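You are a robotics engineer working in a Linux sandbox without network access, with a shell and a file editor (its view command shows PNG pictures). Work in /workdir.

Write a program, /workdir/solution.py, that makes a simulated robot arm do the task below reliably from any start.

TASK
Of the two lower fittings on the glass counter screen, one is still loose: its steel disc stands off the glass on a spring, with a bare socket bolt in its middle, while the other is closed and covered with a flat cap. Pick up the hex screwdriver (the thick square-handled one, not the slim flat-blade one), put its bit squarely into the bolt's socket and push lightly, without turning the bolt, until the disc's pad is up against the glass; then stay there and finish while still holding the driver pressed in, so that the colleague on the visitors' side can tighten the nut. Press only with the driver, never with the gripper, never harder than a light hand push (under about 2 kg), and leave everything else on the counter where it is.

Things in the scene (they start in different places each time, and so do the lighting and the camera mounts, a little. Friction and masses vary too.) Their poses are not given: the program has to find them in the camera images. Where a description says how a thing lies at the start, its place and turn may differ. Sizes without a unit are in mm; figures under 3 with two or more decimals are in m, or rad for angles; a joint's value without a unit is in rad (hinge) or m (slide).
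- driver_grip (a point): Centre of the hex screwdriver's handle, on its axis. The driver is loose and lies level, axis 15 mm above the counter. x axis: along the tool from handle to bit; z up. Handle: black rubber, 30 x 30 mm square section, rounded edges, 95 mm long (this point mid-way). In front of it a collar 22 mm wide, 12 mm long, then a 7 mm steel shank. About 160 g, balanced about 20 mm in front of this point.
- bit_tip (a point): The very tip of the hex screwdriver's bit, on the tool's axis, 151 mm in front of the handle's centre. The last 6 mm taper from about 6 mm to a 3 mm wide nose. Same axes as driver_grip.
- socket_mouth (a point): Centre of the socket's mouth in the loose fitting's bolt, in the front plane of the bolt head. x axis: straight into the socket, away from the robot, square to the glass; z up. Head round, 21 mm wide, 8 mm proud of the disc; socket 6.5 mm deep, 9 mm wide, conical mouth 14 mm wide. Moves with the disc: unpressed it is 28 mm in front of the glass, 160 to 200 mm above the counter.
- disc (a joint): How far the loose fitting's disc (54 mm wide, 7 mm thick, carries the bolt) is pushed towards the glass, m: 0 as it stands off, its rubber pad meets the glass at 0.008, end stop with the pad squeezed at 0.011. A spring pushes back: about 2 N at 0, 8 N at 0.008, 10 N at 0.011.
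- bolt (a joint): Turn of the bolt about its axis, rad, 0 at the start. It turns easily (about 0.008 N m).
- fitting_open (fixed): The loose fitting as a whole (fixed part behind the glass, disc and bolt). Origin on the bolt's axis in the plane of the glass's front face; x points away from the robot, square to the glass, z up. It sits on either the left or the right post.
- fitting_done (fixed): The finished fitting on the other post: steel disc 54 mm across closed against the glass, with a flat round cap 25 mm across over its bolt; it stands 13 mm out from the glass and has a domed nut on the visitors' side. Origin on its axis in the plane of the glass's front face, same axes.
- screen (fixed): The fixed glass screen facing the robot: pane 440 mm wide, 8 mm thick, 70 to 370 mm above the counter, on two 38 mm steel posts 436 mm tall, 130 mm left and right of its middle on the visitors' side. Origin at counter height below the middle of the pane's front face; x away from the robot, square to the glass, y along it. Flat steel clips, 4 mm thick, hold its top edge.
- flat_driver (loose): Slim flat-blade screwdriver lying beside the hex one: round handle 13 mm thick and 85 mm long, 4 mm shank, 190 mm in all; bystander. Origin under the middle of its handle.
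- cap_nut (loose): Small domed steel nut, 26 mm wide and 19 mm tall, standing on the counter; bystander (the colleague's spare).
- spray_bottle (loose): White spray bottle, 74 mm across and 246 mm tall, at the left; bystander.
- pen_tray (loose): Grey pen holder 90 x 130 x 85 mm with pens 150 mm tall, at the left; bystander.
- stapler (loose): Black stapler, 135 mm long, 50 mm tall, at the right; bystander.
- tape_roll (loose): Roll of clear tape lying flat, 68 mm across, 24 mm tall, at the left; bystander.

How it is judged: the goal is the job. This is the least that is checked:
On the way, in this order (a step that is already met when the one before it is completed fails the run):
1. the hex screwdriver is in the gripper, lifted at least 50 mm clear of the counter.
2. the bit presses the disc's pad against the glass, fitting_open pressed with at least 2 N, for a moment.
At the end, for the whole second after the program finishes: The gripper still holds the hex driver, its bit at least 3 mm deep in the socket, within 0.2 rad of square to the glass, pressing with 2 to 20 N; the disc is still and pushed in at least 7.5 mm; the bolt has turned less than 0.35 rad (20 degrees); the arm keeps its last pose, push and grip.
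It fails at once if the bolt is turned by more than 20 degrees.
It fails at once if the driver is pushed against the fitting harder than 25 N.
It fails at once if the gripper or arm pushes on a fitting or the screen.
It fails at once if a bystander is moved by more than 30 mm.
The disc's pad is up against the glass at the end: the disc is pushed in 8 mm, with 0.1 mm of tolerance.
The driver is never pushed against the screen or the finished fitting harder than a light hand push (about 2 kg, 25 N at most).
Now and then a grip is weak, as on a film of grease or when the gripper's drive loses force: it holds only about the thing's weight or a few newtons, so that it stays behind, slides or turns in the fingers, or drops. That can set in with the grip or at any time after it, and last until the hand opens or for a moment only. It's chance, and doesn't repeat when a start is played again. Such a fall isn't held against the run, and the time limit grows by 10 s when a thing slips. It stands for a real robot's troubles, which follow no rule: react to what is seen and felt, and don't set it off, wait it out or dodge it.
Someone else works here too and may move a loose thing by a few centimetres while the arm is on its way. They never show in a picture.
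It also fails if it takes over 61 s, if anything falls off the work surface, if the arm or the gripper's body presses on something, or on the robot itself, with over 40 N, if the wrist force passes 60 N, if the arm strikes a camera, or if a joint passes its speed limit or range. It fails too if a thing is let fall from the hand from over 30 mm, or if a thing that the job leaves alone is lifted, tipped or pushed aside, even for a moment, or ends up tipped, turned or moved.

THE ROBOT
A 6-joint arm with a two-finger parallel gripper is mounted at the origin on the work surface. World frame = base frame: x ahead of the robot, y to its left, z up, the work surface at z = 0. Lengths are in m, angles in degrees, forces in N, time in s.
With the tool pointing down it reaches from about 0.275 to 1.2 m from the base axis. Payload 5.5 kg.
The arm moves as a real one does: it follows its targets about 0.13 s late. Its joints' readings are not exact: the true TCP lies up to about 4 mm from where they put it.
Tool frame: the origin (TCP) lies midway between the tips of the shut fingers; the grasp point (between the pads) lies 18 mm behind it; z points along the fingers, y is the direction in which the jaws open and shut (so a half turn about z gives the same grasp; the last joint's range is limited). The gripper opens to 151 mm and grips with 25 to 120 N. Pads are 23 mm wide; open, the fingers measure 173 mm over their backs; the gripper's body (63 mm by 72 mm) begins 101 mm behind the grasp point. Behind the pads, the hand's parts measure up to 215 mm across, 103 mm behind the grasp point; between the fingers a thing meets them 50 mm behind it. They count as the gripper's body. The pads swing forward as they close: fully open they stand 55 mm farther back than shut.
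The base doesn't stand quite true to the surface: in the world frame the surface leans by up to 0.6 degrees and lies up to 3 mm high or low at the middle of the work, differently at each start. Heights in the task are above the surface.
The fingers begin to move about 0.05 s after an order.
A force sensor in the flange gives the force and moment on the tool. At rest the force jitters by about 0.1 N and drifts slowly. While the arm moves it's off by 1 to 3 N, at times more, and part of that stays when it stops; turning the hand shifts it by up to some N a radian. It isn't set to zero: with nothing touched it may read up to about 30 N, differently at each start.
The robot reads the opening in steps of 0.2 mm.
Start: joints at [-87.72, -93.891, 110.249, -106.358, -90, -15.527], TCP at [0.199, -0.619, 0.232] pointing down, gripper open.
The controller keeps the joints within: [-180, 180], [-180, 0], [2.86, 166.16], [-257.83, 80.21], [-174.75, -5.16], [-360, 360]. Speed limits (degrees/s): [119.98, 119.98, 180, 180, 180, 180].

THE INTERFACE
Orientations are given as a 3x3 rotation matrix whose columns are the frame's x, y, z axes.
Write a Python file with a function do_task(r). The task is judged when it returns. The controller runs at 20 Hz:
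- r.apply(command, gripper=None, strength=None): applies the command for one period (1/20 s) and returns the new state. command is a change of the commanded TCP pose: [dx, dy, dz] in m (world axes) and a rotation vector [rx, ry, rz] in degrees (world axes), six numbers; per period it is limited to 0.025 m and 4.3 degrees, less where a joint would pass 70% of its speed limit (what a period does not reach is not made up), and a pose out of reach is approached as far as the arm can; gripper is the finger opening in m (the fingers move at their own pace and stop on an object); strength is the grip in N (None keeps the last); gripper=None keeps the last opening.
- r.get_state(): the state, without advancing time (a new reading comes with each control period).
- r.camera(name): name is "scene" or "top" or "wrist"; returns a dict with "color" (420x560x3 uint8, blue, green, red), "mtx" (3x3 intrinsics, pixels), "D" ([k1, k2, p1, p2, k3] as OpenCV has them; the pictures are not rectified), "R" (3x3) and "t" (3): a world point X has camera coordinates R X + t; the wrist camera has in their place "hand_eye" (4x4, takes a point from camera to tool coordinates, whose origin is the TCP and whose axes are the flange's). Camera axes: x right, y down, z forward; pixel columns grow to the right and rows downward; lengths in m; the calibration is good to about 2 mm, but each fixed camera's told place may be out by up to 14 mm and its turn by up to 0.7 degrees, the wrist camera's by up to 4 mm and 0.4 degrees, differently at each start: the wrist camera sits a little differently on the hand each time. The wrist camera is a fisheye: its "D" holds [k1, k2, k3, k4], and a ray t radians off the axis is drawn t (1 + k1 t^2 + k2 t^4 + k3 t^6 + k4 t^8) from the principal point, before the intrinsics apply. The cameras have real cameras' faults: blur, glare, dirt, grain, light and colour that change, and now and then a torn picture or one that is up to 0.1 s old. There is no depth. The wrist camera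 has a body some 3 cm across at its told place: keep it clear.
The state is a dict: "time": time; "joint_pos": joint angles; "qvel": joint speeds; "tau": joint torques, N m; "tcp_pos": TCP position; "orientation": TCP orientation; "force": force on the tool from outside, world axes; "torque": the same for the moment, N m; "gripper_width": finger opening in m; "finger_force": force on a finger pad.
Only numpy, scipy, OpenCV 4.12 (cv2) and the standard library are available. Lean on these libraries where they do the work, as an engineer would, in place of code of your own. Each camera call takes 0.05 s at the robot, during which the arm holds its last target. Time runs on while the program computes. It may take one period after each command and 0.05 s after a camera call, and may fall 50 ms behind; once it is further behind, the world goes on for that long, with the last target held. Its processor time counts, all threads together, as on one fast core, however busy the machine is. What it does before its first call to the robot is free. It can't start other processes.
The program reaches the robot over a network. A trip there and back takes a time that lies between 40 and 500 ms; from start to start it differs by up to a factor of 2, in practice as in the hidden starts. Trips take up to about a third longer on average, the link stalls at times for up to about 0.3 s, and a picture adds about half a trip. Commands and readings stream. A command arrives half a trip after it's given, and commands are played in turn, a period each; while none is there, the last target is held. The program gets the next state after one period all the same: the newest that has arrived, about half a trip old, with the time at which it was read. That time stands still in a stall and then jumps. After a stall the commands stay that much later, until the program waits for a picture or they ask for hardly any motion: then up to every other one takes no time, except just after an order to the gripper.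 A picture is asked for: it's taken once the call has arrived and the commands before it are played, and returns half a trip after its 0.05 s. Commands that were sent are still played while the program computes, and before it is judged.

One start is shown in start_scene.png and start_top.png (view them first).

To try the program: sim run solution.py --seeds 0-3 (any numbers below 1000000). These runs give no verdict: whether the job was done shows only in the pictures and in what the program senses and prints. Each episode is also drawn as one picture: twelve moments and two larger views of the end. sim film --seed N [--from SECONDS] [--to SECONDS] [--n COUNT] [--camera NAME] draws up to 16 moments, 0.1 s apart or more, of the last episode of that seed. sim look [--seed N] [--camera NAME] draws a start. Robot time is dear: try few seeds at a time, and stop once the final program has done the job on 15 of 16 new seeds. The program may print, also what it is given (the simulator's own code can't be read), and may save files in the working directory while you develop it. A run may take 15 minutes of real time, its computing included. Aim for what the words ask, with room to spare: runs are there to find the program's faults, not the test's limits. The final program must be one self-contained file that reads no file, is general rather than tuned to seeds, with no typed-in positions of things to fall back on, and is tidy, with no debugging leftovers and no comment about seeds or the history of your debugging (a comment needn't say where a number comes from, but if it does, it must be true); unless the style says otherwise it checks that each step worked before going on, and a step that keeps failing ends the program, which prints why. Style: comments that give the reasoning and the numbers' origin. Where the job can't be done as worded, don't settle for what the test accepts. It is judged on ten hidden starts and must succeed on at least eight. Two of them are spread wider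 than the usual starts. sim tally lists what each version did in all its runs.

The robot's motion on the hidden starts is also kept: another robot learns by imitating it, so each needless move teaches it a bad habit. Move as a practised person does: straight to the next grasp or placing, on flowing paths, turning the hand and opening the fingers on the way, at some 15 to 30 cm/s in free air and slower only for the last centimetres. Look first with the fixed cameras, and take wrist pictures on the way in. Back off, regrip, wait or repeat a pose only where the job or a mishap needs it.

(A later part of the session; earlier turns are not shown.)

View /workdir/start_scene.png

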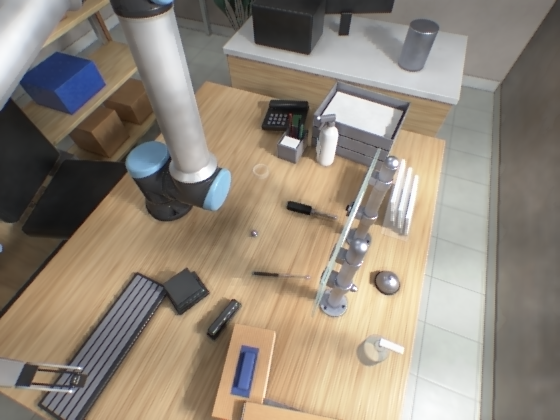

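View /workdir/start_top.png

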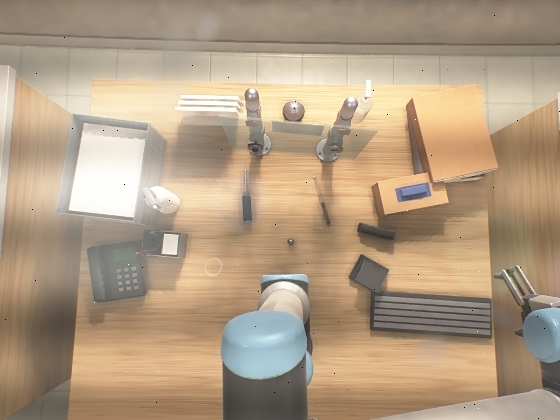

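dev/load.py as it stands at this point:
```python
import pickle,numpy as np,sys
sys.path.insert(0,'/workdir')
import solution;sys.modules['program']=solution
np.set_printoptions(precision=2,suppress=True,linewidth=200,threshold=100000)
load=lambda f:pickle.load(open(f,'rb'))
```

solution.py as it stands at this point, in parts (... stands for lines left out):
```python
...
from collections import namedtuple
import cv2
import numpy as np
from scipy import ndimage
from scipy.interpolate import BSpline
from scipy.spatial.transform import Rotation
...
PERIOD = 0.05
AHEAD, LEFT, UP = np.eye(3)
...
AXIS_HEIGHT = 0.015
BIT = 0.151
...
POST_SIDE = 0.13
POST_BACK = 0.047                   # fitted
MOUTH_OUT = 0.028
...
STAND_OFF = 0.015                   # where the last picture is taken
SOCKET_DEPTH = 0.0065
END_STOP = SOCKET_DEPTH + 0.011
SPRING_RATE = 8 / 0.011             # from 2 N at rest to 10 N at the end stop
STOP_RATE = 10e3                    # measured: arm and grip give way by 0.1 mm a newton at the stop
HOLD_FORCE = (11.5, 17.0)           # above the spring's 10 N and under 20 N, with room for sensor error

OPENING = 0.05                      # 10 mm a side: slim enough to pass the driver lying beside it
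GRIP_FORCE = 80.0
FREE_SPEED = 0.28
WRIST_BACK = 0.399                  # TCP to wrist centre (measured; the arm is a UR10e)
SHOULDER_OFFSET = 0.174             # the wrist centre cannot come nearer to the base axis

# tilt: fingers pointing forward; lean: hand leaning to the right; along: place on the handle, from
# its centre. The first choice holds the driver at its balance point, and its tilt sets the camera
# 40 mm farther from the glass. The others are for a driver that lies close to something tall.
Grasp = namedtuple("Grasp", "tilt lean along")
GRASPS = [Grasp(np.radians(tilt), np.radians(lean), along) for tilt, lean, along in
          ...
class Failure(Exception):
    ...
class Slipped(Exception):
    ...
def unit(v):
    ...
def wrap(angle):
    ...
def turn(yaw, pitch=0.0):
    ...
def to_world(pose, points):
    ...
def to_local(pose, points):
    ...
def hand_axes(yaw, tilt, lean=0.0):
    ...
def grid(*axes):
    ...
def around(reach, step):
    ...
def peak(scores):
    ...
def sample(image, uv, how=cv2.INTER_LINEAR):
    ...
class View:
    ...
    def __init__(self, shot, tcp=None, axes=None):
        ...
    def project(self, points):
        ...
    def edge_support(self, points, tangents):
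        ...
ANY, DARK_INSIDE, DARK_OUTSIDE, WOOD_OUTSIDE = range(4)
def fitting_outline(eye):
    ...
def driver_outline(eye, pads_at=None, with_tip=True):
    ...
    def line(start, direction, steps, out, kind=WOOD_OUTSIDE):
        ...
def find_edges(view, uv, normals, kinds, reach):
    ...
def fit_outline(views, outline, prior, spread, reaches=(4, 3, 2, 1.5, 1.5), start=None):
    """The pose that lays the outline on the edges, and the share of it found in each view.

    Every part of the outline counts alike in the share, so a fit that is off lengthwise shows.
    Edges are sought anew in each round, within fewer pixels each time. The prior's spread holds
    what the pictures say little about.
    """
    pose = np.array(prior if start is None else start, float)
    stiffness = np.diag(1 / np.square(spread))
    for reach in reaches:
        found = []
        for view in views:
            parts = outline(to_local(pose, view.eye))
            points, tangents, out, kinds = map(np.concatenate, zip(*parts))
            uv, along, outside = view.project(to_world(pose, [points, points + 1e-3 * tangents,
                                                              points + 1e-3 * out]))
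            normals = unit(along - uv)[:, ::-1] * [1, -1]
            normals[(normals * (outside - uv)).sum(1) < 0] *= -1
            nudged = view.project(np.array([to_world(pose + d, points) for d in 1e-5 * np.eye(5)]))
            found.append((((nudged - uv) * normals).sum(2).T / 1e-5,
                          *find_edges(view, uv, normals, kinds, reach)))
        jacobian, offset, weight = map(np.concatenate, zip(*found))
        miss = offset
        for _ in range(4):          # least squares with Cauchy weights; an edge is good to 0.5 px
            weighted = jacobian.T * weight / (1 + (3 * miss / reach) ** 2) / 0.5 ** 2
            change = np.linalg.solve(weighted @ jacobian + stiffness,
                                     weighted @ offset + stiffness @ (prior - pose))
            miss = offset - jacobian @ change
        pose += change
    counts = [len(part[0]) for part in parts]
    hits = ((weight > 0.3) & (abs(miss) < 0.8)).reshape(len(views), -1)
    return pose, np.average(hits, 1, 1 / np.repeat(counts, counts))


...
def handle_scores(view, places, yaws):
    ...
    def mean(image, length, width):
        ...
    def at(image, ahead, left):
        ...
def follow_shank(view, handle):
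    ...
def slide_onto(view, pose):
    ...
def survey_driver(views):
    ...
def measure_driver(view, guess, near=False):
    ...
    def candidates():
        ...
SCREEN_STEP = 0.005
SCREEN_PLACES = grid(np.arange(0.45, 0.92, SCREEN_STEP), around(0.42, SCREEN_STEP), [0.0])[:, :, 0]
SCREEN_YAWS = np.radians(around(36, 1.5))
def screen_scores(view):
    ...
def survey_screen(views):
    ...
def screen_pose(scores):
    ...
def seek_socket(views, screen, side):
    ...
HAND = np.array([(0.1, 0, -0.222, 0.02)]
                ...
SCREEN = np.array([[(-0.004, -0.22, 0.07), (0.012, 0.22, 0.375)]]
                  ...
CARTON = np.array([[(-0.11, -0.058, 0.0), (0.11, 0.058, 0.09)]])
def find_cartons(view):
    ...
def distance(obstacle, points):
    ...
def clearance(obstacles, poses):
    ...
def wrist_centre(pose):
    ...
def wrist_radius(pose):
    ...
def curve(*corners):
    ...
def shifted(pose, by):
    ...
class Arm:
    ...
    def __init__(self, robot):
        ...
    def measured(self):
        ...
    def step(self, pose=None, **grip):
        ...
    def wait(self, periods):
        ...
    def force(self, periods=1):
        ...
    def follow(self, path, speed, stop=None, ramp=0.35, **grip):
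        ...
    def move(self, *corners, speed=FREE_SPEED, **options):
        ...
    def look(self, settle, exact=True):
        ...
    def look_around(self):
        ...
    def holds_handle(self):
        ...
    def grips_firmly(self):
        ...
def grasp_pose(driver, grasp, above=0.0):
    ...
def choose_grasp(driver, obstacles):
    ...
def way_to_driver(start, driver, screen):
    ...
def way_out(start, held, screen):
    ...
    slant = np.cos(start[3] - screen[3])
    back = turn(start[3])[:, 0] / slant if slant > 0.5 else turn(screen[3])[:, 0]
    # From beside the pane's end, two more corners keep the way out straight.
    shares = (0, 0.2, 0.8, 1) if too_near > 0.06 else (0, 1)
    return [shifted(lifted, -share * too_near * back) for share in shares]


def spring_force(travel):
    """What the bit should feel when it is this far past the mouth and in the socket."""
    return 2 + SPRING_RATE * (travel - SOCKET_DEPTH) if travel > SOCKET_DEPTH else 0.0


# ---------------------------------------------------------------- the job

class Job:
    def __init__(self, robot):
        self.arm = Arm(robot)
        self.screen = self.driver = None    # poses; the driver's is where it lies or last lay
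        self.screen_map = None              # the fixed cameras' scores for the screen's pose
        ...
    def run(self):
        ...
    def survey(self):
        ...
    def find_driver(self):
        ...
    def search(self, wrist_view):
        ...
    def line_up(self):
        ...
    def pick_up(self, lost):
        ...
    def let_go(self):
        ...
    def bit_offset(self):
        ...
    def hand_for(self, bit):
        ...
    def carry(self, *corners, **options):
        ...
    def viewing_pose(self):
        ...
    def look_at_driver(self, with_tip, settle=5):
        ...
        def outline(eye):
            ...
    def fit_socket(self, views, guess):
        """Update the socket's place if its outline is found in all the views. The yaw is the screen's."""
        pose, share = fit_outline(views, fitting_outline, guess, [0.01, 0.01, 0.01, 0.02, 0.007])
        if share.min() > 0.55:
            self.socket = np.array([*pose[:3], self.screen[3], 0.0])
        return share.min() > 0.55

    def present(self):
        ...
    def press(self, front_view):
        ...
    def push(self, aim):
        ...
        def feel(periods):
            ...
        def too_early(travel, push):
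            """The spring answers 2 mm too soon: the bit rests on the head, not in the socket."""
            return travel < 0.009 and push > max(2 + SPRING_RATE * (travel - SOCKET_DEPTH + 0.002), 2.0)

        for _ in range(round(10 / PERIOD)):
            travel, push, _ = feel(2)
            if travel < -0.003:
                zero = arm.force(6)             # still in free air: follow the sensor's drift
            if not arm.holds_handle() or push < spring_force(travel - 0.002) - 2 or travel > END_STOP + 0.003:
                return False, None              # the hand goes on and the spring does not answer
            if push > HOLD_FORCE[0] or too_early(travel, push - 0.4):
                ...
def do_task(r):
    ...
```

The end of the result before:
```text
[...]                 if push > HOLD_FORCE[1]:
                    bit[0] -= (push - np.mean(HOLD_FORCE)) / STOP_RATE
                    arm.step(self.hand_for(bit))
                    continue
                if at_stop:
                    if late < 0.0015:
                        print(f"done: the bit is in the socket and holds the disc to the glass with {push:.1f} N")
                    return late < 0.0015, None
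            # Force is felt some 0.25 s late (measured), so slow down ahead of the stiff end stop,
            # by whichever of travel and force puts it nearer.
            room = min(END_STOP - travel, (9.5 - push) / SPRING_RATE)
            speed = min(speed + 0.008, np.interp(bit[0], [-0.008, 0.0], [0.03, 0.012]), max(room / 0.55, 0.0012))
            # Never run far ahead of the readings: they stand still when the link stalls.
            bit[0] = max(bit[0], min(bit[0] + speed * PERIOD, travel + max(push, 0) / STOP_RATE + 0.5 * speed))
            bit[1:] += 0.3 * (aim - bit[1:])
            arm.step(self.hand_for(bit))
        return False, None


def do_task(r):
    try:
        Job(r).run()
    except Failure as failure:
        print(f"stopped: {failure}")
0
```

```bash
cd /workdir; python3 - <<'E'
s=open('solution.py').read()
def rep(a,b,n=1):
    global s
    assert s.count(a)==n,(a,s.count(a));s=s.replace(a,b)
rep('''        """Update the socket's place if its outline is found in all the views. The yaw is the screen's."""''','''        """Update the socket's pose if its outline is found in all the views.

        The first view settles the yaw, so that the hand need not turn again close to the socket.
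        """''')
rep("np.array([*pose[:3], self.screen[3], 0.0])","np.array([*pose[:3], pose[3] if len(views) == 1 else guess[3], 0.0])")
a=s.index("def spring_force");b=s.index("# ---------------------------------------------------------------- the job")
s=s[:a]+'''def spring_force(travel):
    """The spring's push on a bit that is in the socket, this far past the unpressed mouth."""
    return 2 + SPRING_RATE * max(travel - SOCKET_DEPTH, 0.0)


'''+s[b:]
rep("push > max(2 + SPRING_RATE * (travel - SOCKET_DEPTH + 0.002), 2.0)\n",'''push > spring_force(travel + 0.002)

        def too_late(travel, push):
            """The hand goes on and the spring does not answer: a miss, or the handle slides."""
            return travel > END_STOP + 0.003 or (travel > 0.009 and push < spring_force(travel - 0.002) - 2)
''')
rep('''or push < spring_force(travel - 0.002) - 2 or travel > END_STOP + 0.003:
                return False, None              # the hand goes on and the spring does not answer
''','''or too_late(travel, push):
                return False, None
''')
rep('''WRIST_BACK = 0.399                  # TCP to wrist centre (measured; the arm is a UR10e)
''','''# From the UR10e's dimensions, which reproduce the start pose given with the task.
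WRIST_BACK = 0.399                  # TCP to wrist centre
''')
rep('''        for _ in range(4):          # least squares with Cauchy weights; an edge is good to 0.5 px
''','''        # Cauchy weights on the edges (taken as good to 0.5 px), while the prior stays quadratic.
        for _ in range(4):
''')
open('solution.py','w').write(s)
E
sim run solution.py --seeds 100-103; sim run solution.py --seeds 104-107
```

```text
seed 100: ran (14.88 s, 0.67 s of it while the program computed)
  peaks (forces smoothed over 0.04 s; joint_speed as a share of its limit): {'wrist_N': 13.5, 'joint_speed': 0.41}
  printed:
    done: the bit is in the socket and holds the disc to the glass with 13.5 N
seed 101: ran (15.38 s, 0.59 s of it while the program computed)
  peaks (forces smoothed over 0.04 s; joint_speed as a share of its limit): {'wrist_N': 14.67, 'joint_speed': 0.38}
  printed:
    done: the bit is in the socket and holds the disc to the glass with 13.4 N
seed 102: ran (15.22 s, 0.59 s of it while the program computed)
  peaks (forces smoothed over 0.04 s; joint_speed as a share of its limit): {'wrist_N': 13.3, 'joint_speed': 0.51}; upsets: ['driver was moved 26 mm at 3.0 s']
  printed:
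    done: the bit is in the socket and holds the disc to the glass with 13.6 N
seed 103: ran (15.88 s, 0.58 s of it while the program computed)
  peaks (forces smoothed over 0.04 s; joint_speed as a share of its limit): {'wrist_N': 13.44, 'joint_speed': 0.43}; upsets: ['driver was moved 18 mm at 3.7 s']
  printed:
    done: the bit is in the socket and holds the disc to the glass with 13.5 N
seed 100 drawn, picture: /workdir/pics/film_26_100.png
seed 101 drawn, picture: /workdir/pics/film_26_101.png
seed 102 drawn, picture: /workdir/pics/film_26_102.png
seed 103 drawn, picture: /workdir/pics/film_26_103.png
4 run
seed 104: ran (15.98 s, 0.6 s of it while the program computed)
  peaks (forces smoothed over 0.04 s; joint_speed as a share of its limit): {'wrist_N': 13.8, 'joint_speed': 0.44}
  printed:
    done: the bit is in the socket and holds the disc to the glass with 13.7 N
seed 105: ran (15.08 s, 0.59 s of it while the program computed)
  peaks (forces smoothed over 0.04 s; joint_speed as a share of its limit): {'wrist_N': 13.95, 'joint_speed': 0.51}; upsets: ['driver was moved 29 mm at 3.5 s']
  printed:
    done: the bit is in the socket and holds the disc to the glass with 13.8 N
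seed 106: ran (15.57 s, 0.68 s of it while the program computed)
  peaks (forces smoothed over 0.04 s; joint_speed as a share of its limit): {'wrist_N': 13.32, 'joint_speed': 0.44}
  printed:
    done: the bit is in the socket and holds the disc to the glass with 13.2 N
seed 107: ran (13.73 s, 0.63 s of it while the program computed)
  peaks (forces smoothed over 0.04 s; joint_speed as a share of its limit): {'wrist_N': 14.24, 'joint_speed': 0.28}
  printed:
    done: the bit is in the socket and holds the disc to the glass with 14.0 N
seed 104 drawn, picture: /workdir/pics/film_30_104.png
seed 105 drawn, picture: /workdir/pics/film_30_105.png
seed 106 drawn, picture: /workdir/pics/film_30_106.png
seed 107 drawn, picture: /workdir/pics/film_30_107.png
4 run
```

View /workdir/pics/film_26_102.png

```bash
cd /workdir; python3 -c "
import cv2,numpy as np,glob
fs=sorted(glob.glob('pics/film_*_10[0-7].png'),key=lambda f:f[-7:])
ims=[cv2.resize(cv2.imread(f)[675+125:675+235,260:345],None,fx=5,fy=5,interpolation=cv2.INTER_CUBIC) for f in fs]
cv2.imwrite('pics/m.png',np.vstack([np.hstack(ims[:4]),np.hstack(ims[4:])]))"
```

View /workdir/pics/m.png

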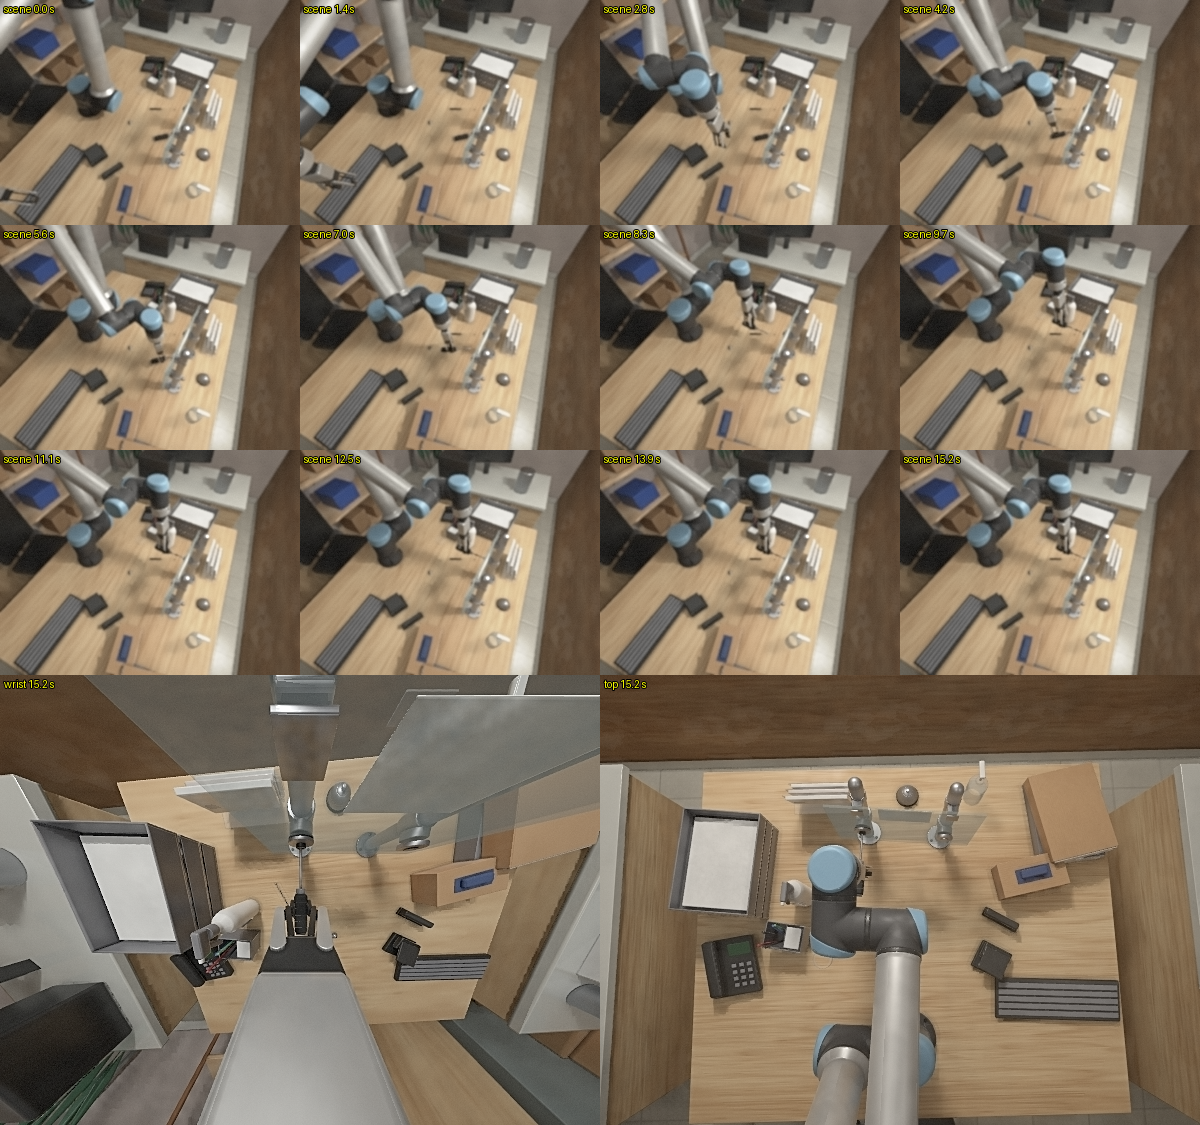

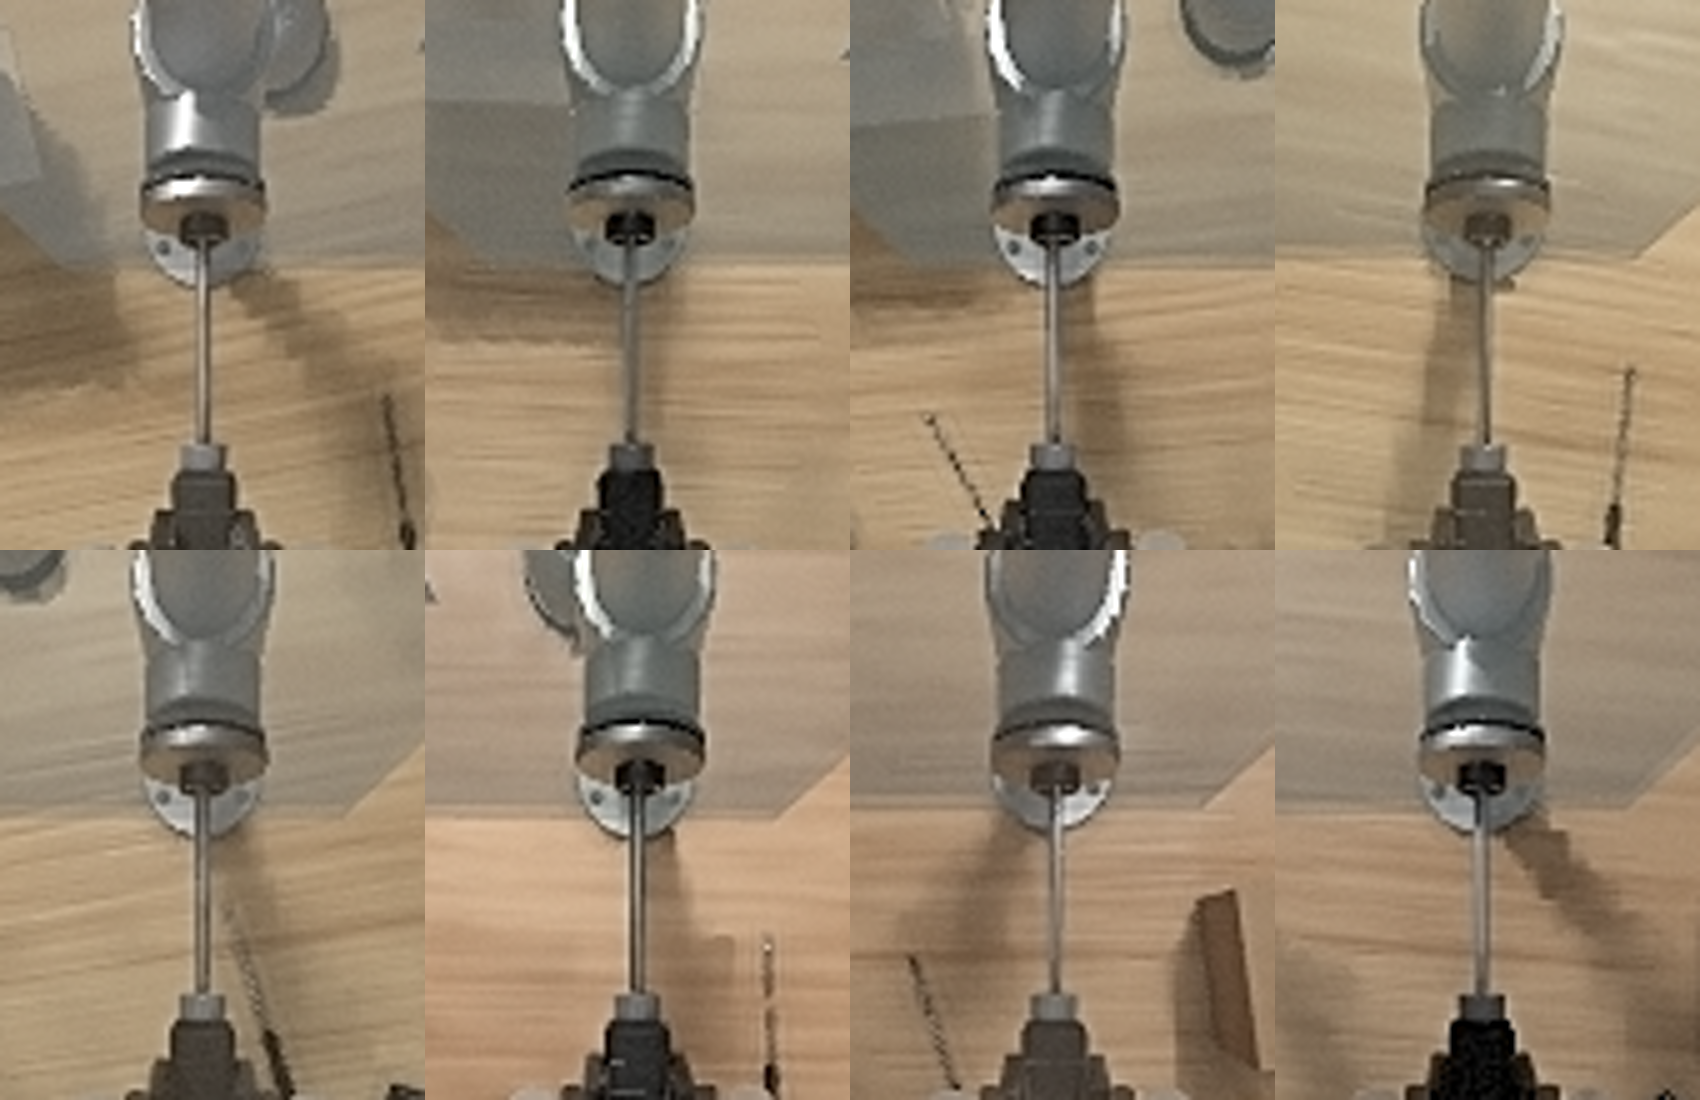

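```bash
cd /workdir; sim run solution.py --seeds 108-111 | grep -v drawn; sim run solution.py --seeds 112-115 | grep -v drawn; python3 -c "
import cv2,numpy as np,glob
fs=[glob.glob(f'pics/film_*_{s}.png')[0] for s in range(108,116)]
ims=[cv2.resize(cv2.imread(f)[675+125:675+235,260:345],None,fx=5,fy=5,interpolation=cv2.INTER_CUBIC) for f in fs]
cv2.imwrite('pics/m.png',np.vstack([np.hstack(ims[:4]),np.hstack(ims[4:])]))"; sim tally
```

View /workdir/pics/m.png

```text
seed 108: ran (14.67 s, 0.58 s of it while the program computed)
  peaks (forces smoothed over 0.04 s; joint_speed as a share of its limit): {'wrist_N': 13.79, 'joint_speed': 0.46}; upsets: ['driver was moved 27 mm at 3.3 s']
  printed:
    done: the bit is in the socket and holds the disc to the glass with 13.4 N
seed 109: ran (15.21 s, 0.62 s of it while the program computed)
  peaks (forces smoothed over 0.04 s; joint_speed as a share of its limit): {'wrist_N': 12.96, 'joint_speed': 0.36}
  printed:
    done: the bit is in the socket and holds the disc to the glass with 12.5 N
seed 110: ran (13.41 s, 0.7 s of it while the program computed)
  peaks (forces smoothed over 0.04 s; joint_speed as a share of its limit): {'wrist_N': 17.44, 'joint_speed': 0.27}
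  printed:
    done: the bit is in the socket and holds the disc to the glass with 14.0 N
seed 111: ran (14.32 s, 0.64 s of it while the program computed)
  peaks (forces smoothed over 0.04 s; joint_speed as a share of its limit): {'wrist_N': 13.41, 'joint_speed': 0.29}
  printed:
    done: the bit is in the socket and holds the disc to the glass with 13.5 N
4 run
seed 112: ran (15.74 s, 0.62 s of it while the program computed)
  peaks (forces smoothed over 0.04 s; joint_speed as a share of its limit): {'wrist_N': 13.96, 'joint_speed': 0.43}
  printed:
    done: the bit is in the socket and holds the disc to the glass with 13.6 N
seed 113: ran (15.71 s, 0.68 s of it while the program computed)
  peaks (forces smoothed over 0.04 s; joint_speed as a share of its limit): {'wrist_N': 15.05, 'joint_speed': 0.43}
  printed:
    done: the bit is in the socket and holds the disc to the glass with 13.2 N
seed 114: ran (14.48 s, 0.6 s of it while the program computed)
  peaks (forces smoothed over 0.04 s; joint_speed as a share of its limit): {'wrist_N': 13.95, 'joint_speed': 0.29}
  printed:
    done: the bit is in the socket and holds the disc to the glass with 13.5 N
seed 115: ran (15.12 s, 0.6 s of it while the program computed)
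  peaks (forces smoothed over 0.04 s; joint_speed as a share of its limit): {'wrist_N': 13.21, 'joint_speed': 0.42}
  printed:
    done: the bit is in the socket and holds the disc to the glass with 12.1 N
4 run
versions 1-1: 2 runs
version 2, dev/probe1.py: 3 runs, on seeds 1-3; peak wrist force 40 N, highest fall 0 mm, largest shift of a thing to be left alone 0 mm
version 3, dev/run.py: 2 runs, on seeds 4-5; peak wrist force 31 N, highest fall 0 mm, largest shift of a thing to be left alone 0 mm
version 4, dev/run.py: 4 runs, on seeds 6-9; peak wrist force 43 N, highest fall 0 mm, largest shift of a thing to be left alone 0 mm
version 5, dev/run.py: 4 runs, on seeds 9,11,19,58; peak wrist force 17 N, highest fall 0 mm, largest shift of a thing to be left alone 0 mm
version 6, dev/run.py: 1 runs, on seeds 10; peak wrist force 15 N, highest fall 0 mm, largest shift of a thing to be left alone 0 mm
version 7, dev/run.py: 1 runs, on seeds 12; peak wrist force 13 N, highest fall 0 mm, largest shift of a thing to be left alone 0 mm
version 8, dev/run.py: 1 runs, on seeds 13; peak wrist force 14 N, highest fall 1 mm, largest shift of a thing to be left alone 0 mm
version 9, dev/run.py: 1 runs, on seeds 14; peak wrist force 14 N, highest fall 68 mm, largest shift of a thing to be left alone 8 mm
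version 10, dev/run.py: 1 runs, on seeds 15; peak wrist force 14 N, highest fall 0 mm, largest shift of a thing to be left alone 0 mm
version 11, dev/run.py: 1 runs, on seeds 94; peak wrist force 14 N, highest fall 0 mm, largest shift of a thing to be left alone 0 mm
version 12, dev/run.py: 1 runs, on seeds 98; peak wrist force 16 N, highest fall 0 mm, largest shift of a thing to be left alone 0 mm
version 13, solution.py as it stands: 16 runs, on seeds 100-115; peak wrist force 17 N, highest fall 0 mm, largest shift of a thing to be left alone 0 mm
```

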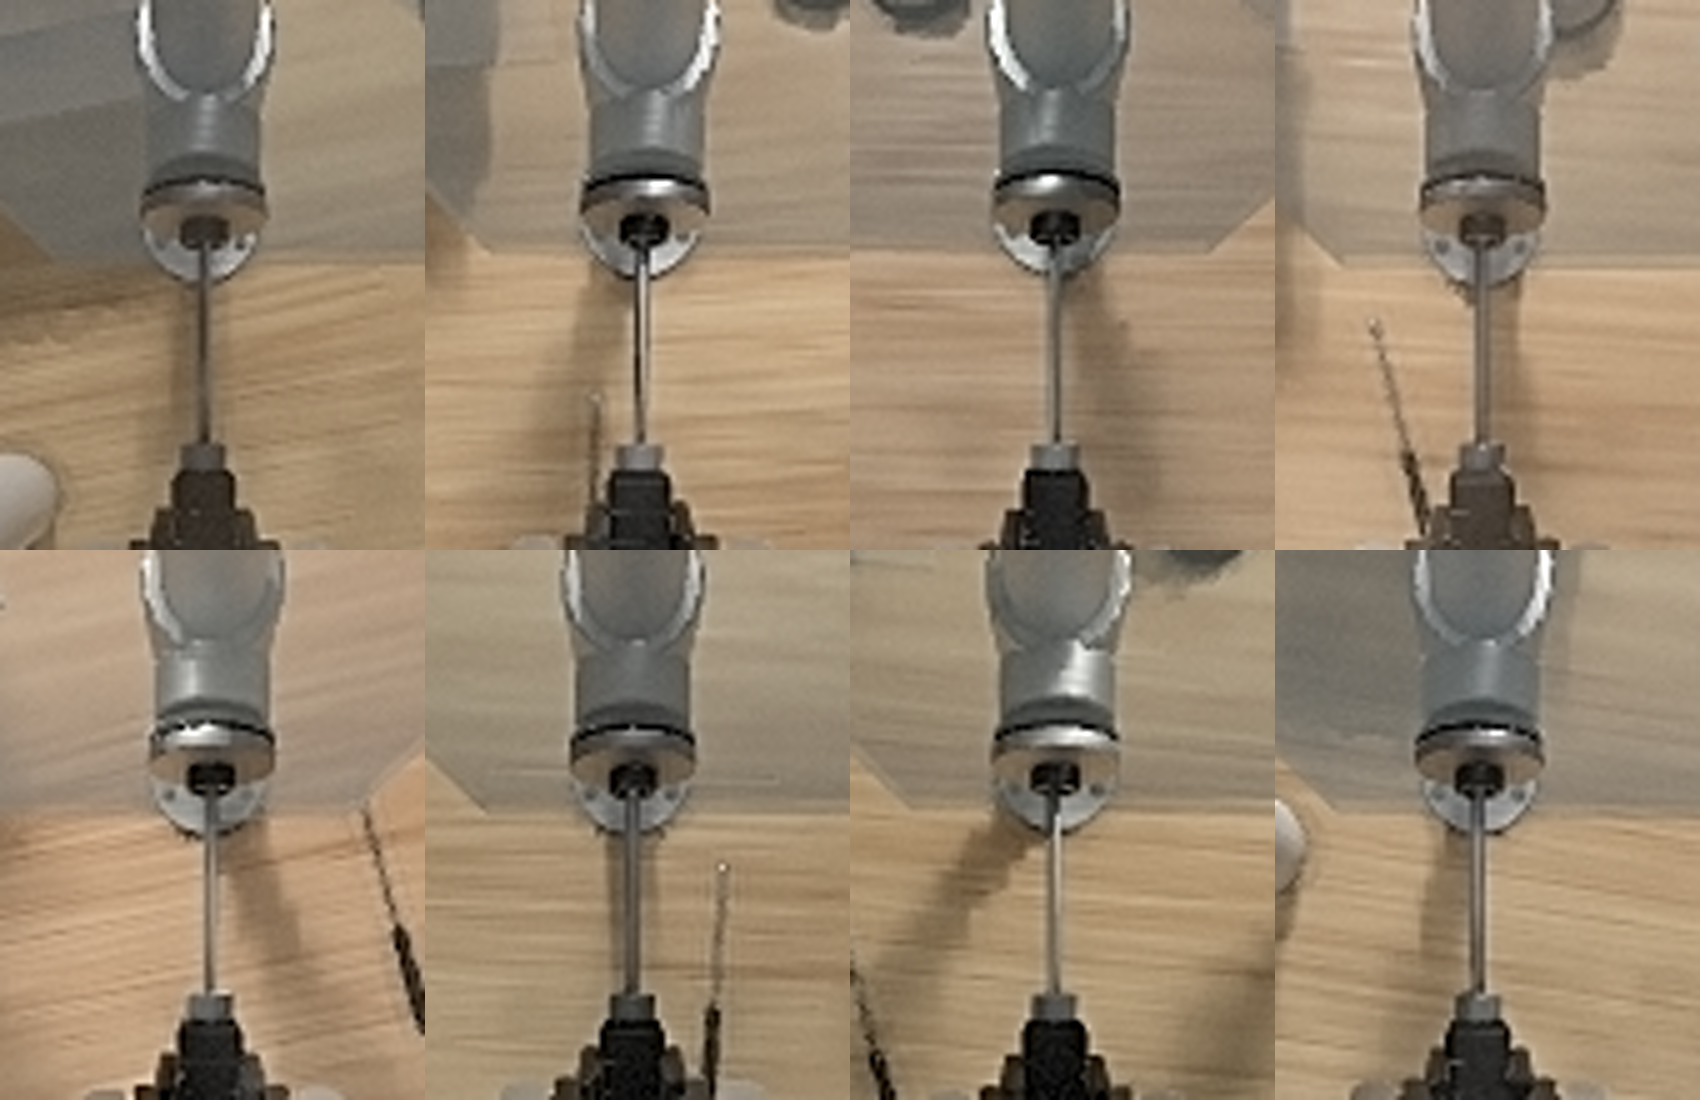

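```bash
cd /workdir; cat > dev/mock.py <<'E'
from load import *
from solution import *
log,shots,E=load('data/r_i_51750.pkl')
W=[s for s in shots if s[0]=='wrist']
class Fake:
    def __init__(s,st,shot,width): s.s=dict(st,gripper_width=width,qvel=np.zeros(6));s.shot=shot;s.P=[];s.ev=[]
    def get_state(s): return s.s
    def camera(s,n): return s.shot if n=='wrist' else [x[1] for x in shots if x[0]==n][0]
    def apply(s,c,gripper=None,strength=None):
        assert np.linalg.norm(c[:3])<.025 and np.linalg.norm(c[3:])<4.3,c
        s.s=dict(s.s,tcp_pos=s.s['tcp_pos']+c[:3],orientation=Rotation.from_rotvec(c[3:],degrees=True).as_matrix()@s.s['orientation'])
        if gripper is not None: s.s['gripper_width']=gripper;s.ev.append((gripper,s.s['tcp_pos']*1e3))
        s.P.append(s.s['tcp_pos']);return s.s
for name,w,width in(('stayed behind',W[5],0.),('slid at socket',W[-4],.029),('held by shank',W[-4],.003),('dropped, unseen',W[-4],0.)):
    f=Fake(w[2],w[1],width);j=Job(f);j.driver=np.array([.443,.103,.017,.59,0]);j.screen=np.array([.617,.107,0,-.1,0]);j.obstacles=[(j.screen,SCREEN)]
    j.grasp=GRASPS[0];j.held=np.array([-.018,0,.006,0,0]);print(name,'-> lost:',j.let_go(),j.driver,f.ev,len(f.P)/20,'s')
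E
python3 dev/mock.py; grep -n "open(\|seed\|pickle" solution.py; sim tally | tail -1
```

```text
stayed behind -> lost: False [ 0.44  0.1   0.02  0.56 -0.  ] [(0.05, array([430.23, 152.74,  80.15]))] 0.4 s
slid at socket -> lost: False [0.44 0.1  0.02 0.59 0.  ] [(0.05, array([457.96, 113.01,  13.  ]))] 3.25 s
held by shank -> lost: False [0.44 0.1  0.02 0.59 0.  ] [(0.05, array([457.96, 113.01,  25.  ]))] 3.15 s
dropped, unseen -> lost: True [0.47 0.14 0.01 0.6  0.  ] [(0.05, array([457.03, 258.47, 181.1 ]))] 0.4 s
version 13, solution.py as it stands: 16 runs, on seeds 100-115; peak wrist force 17 N, highest fall 0 mm, largest shift of a thing to be left alone 0 mm
```

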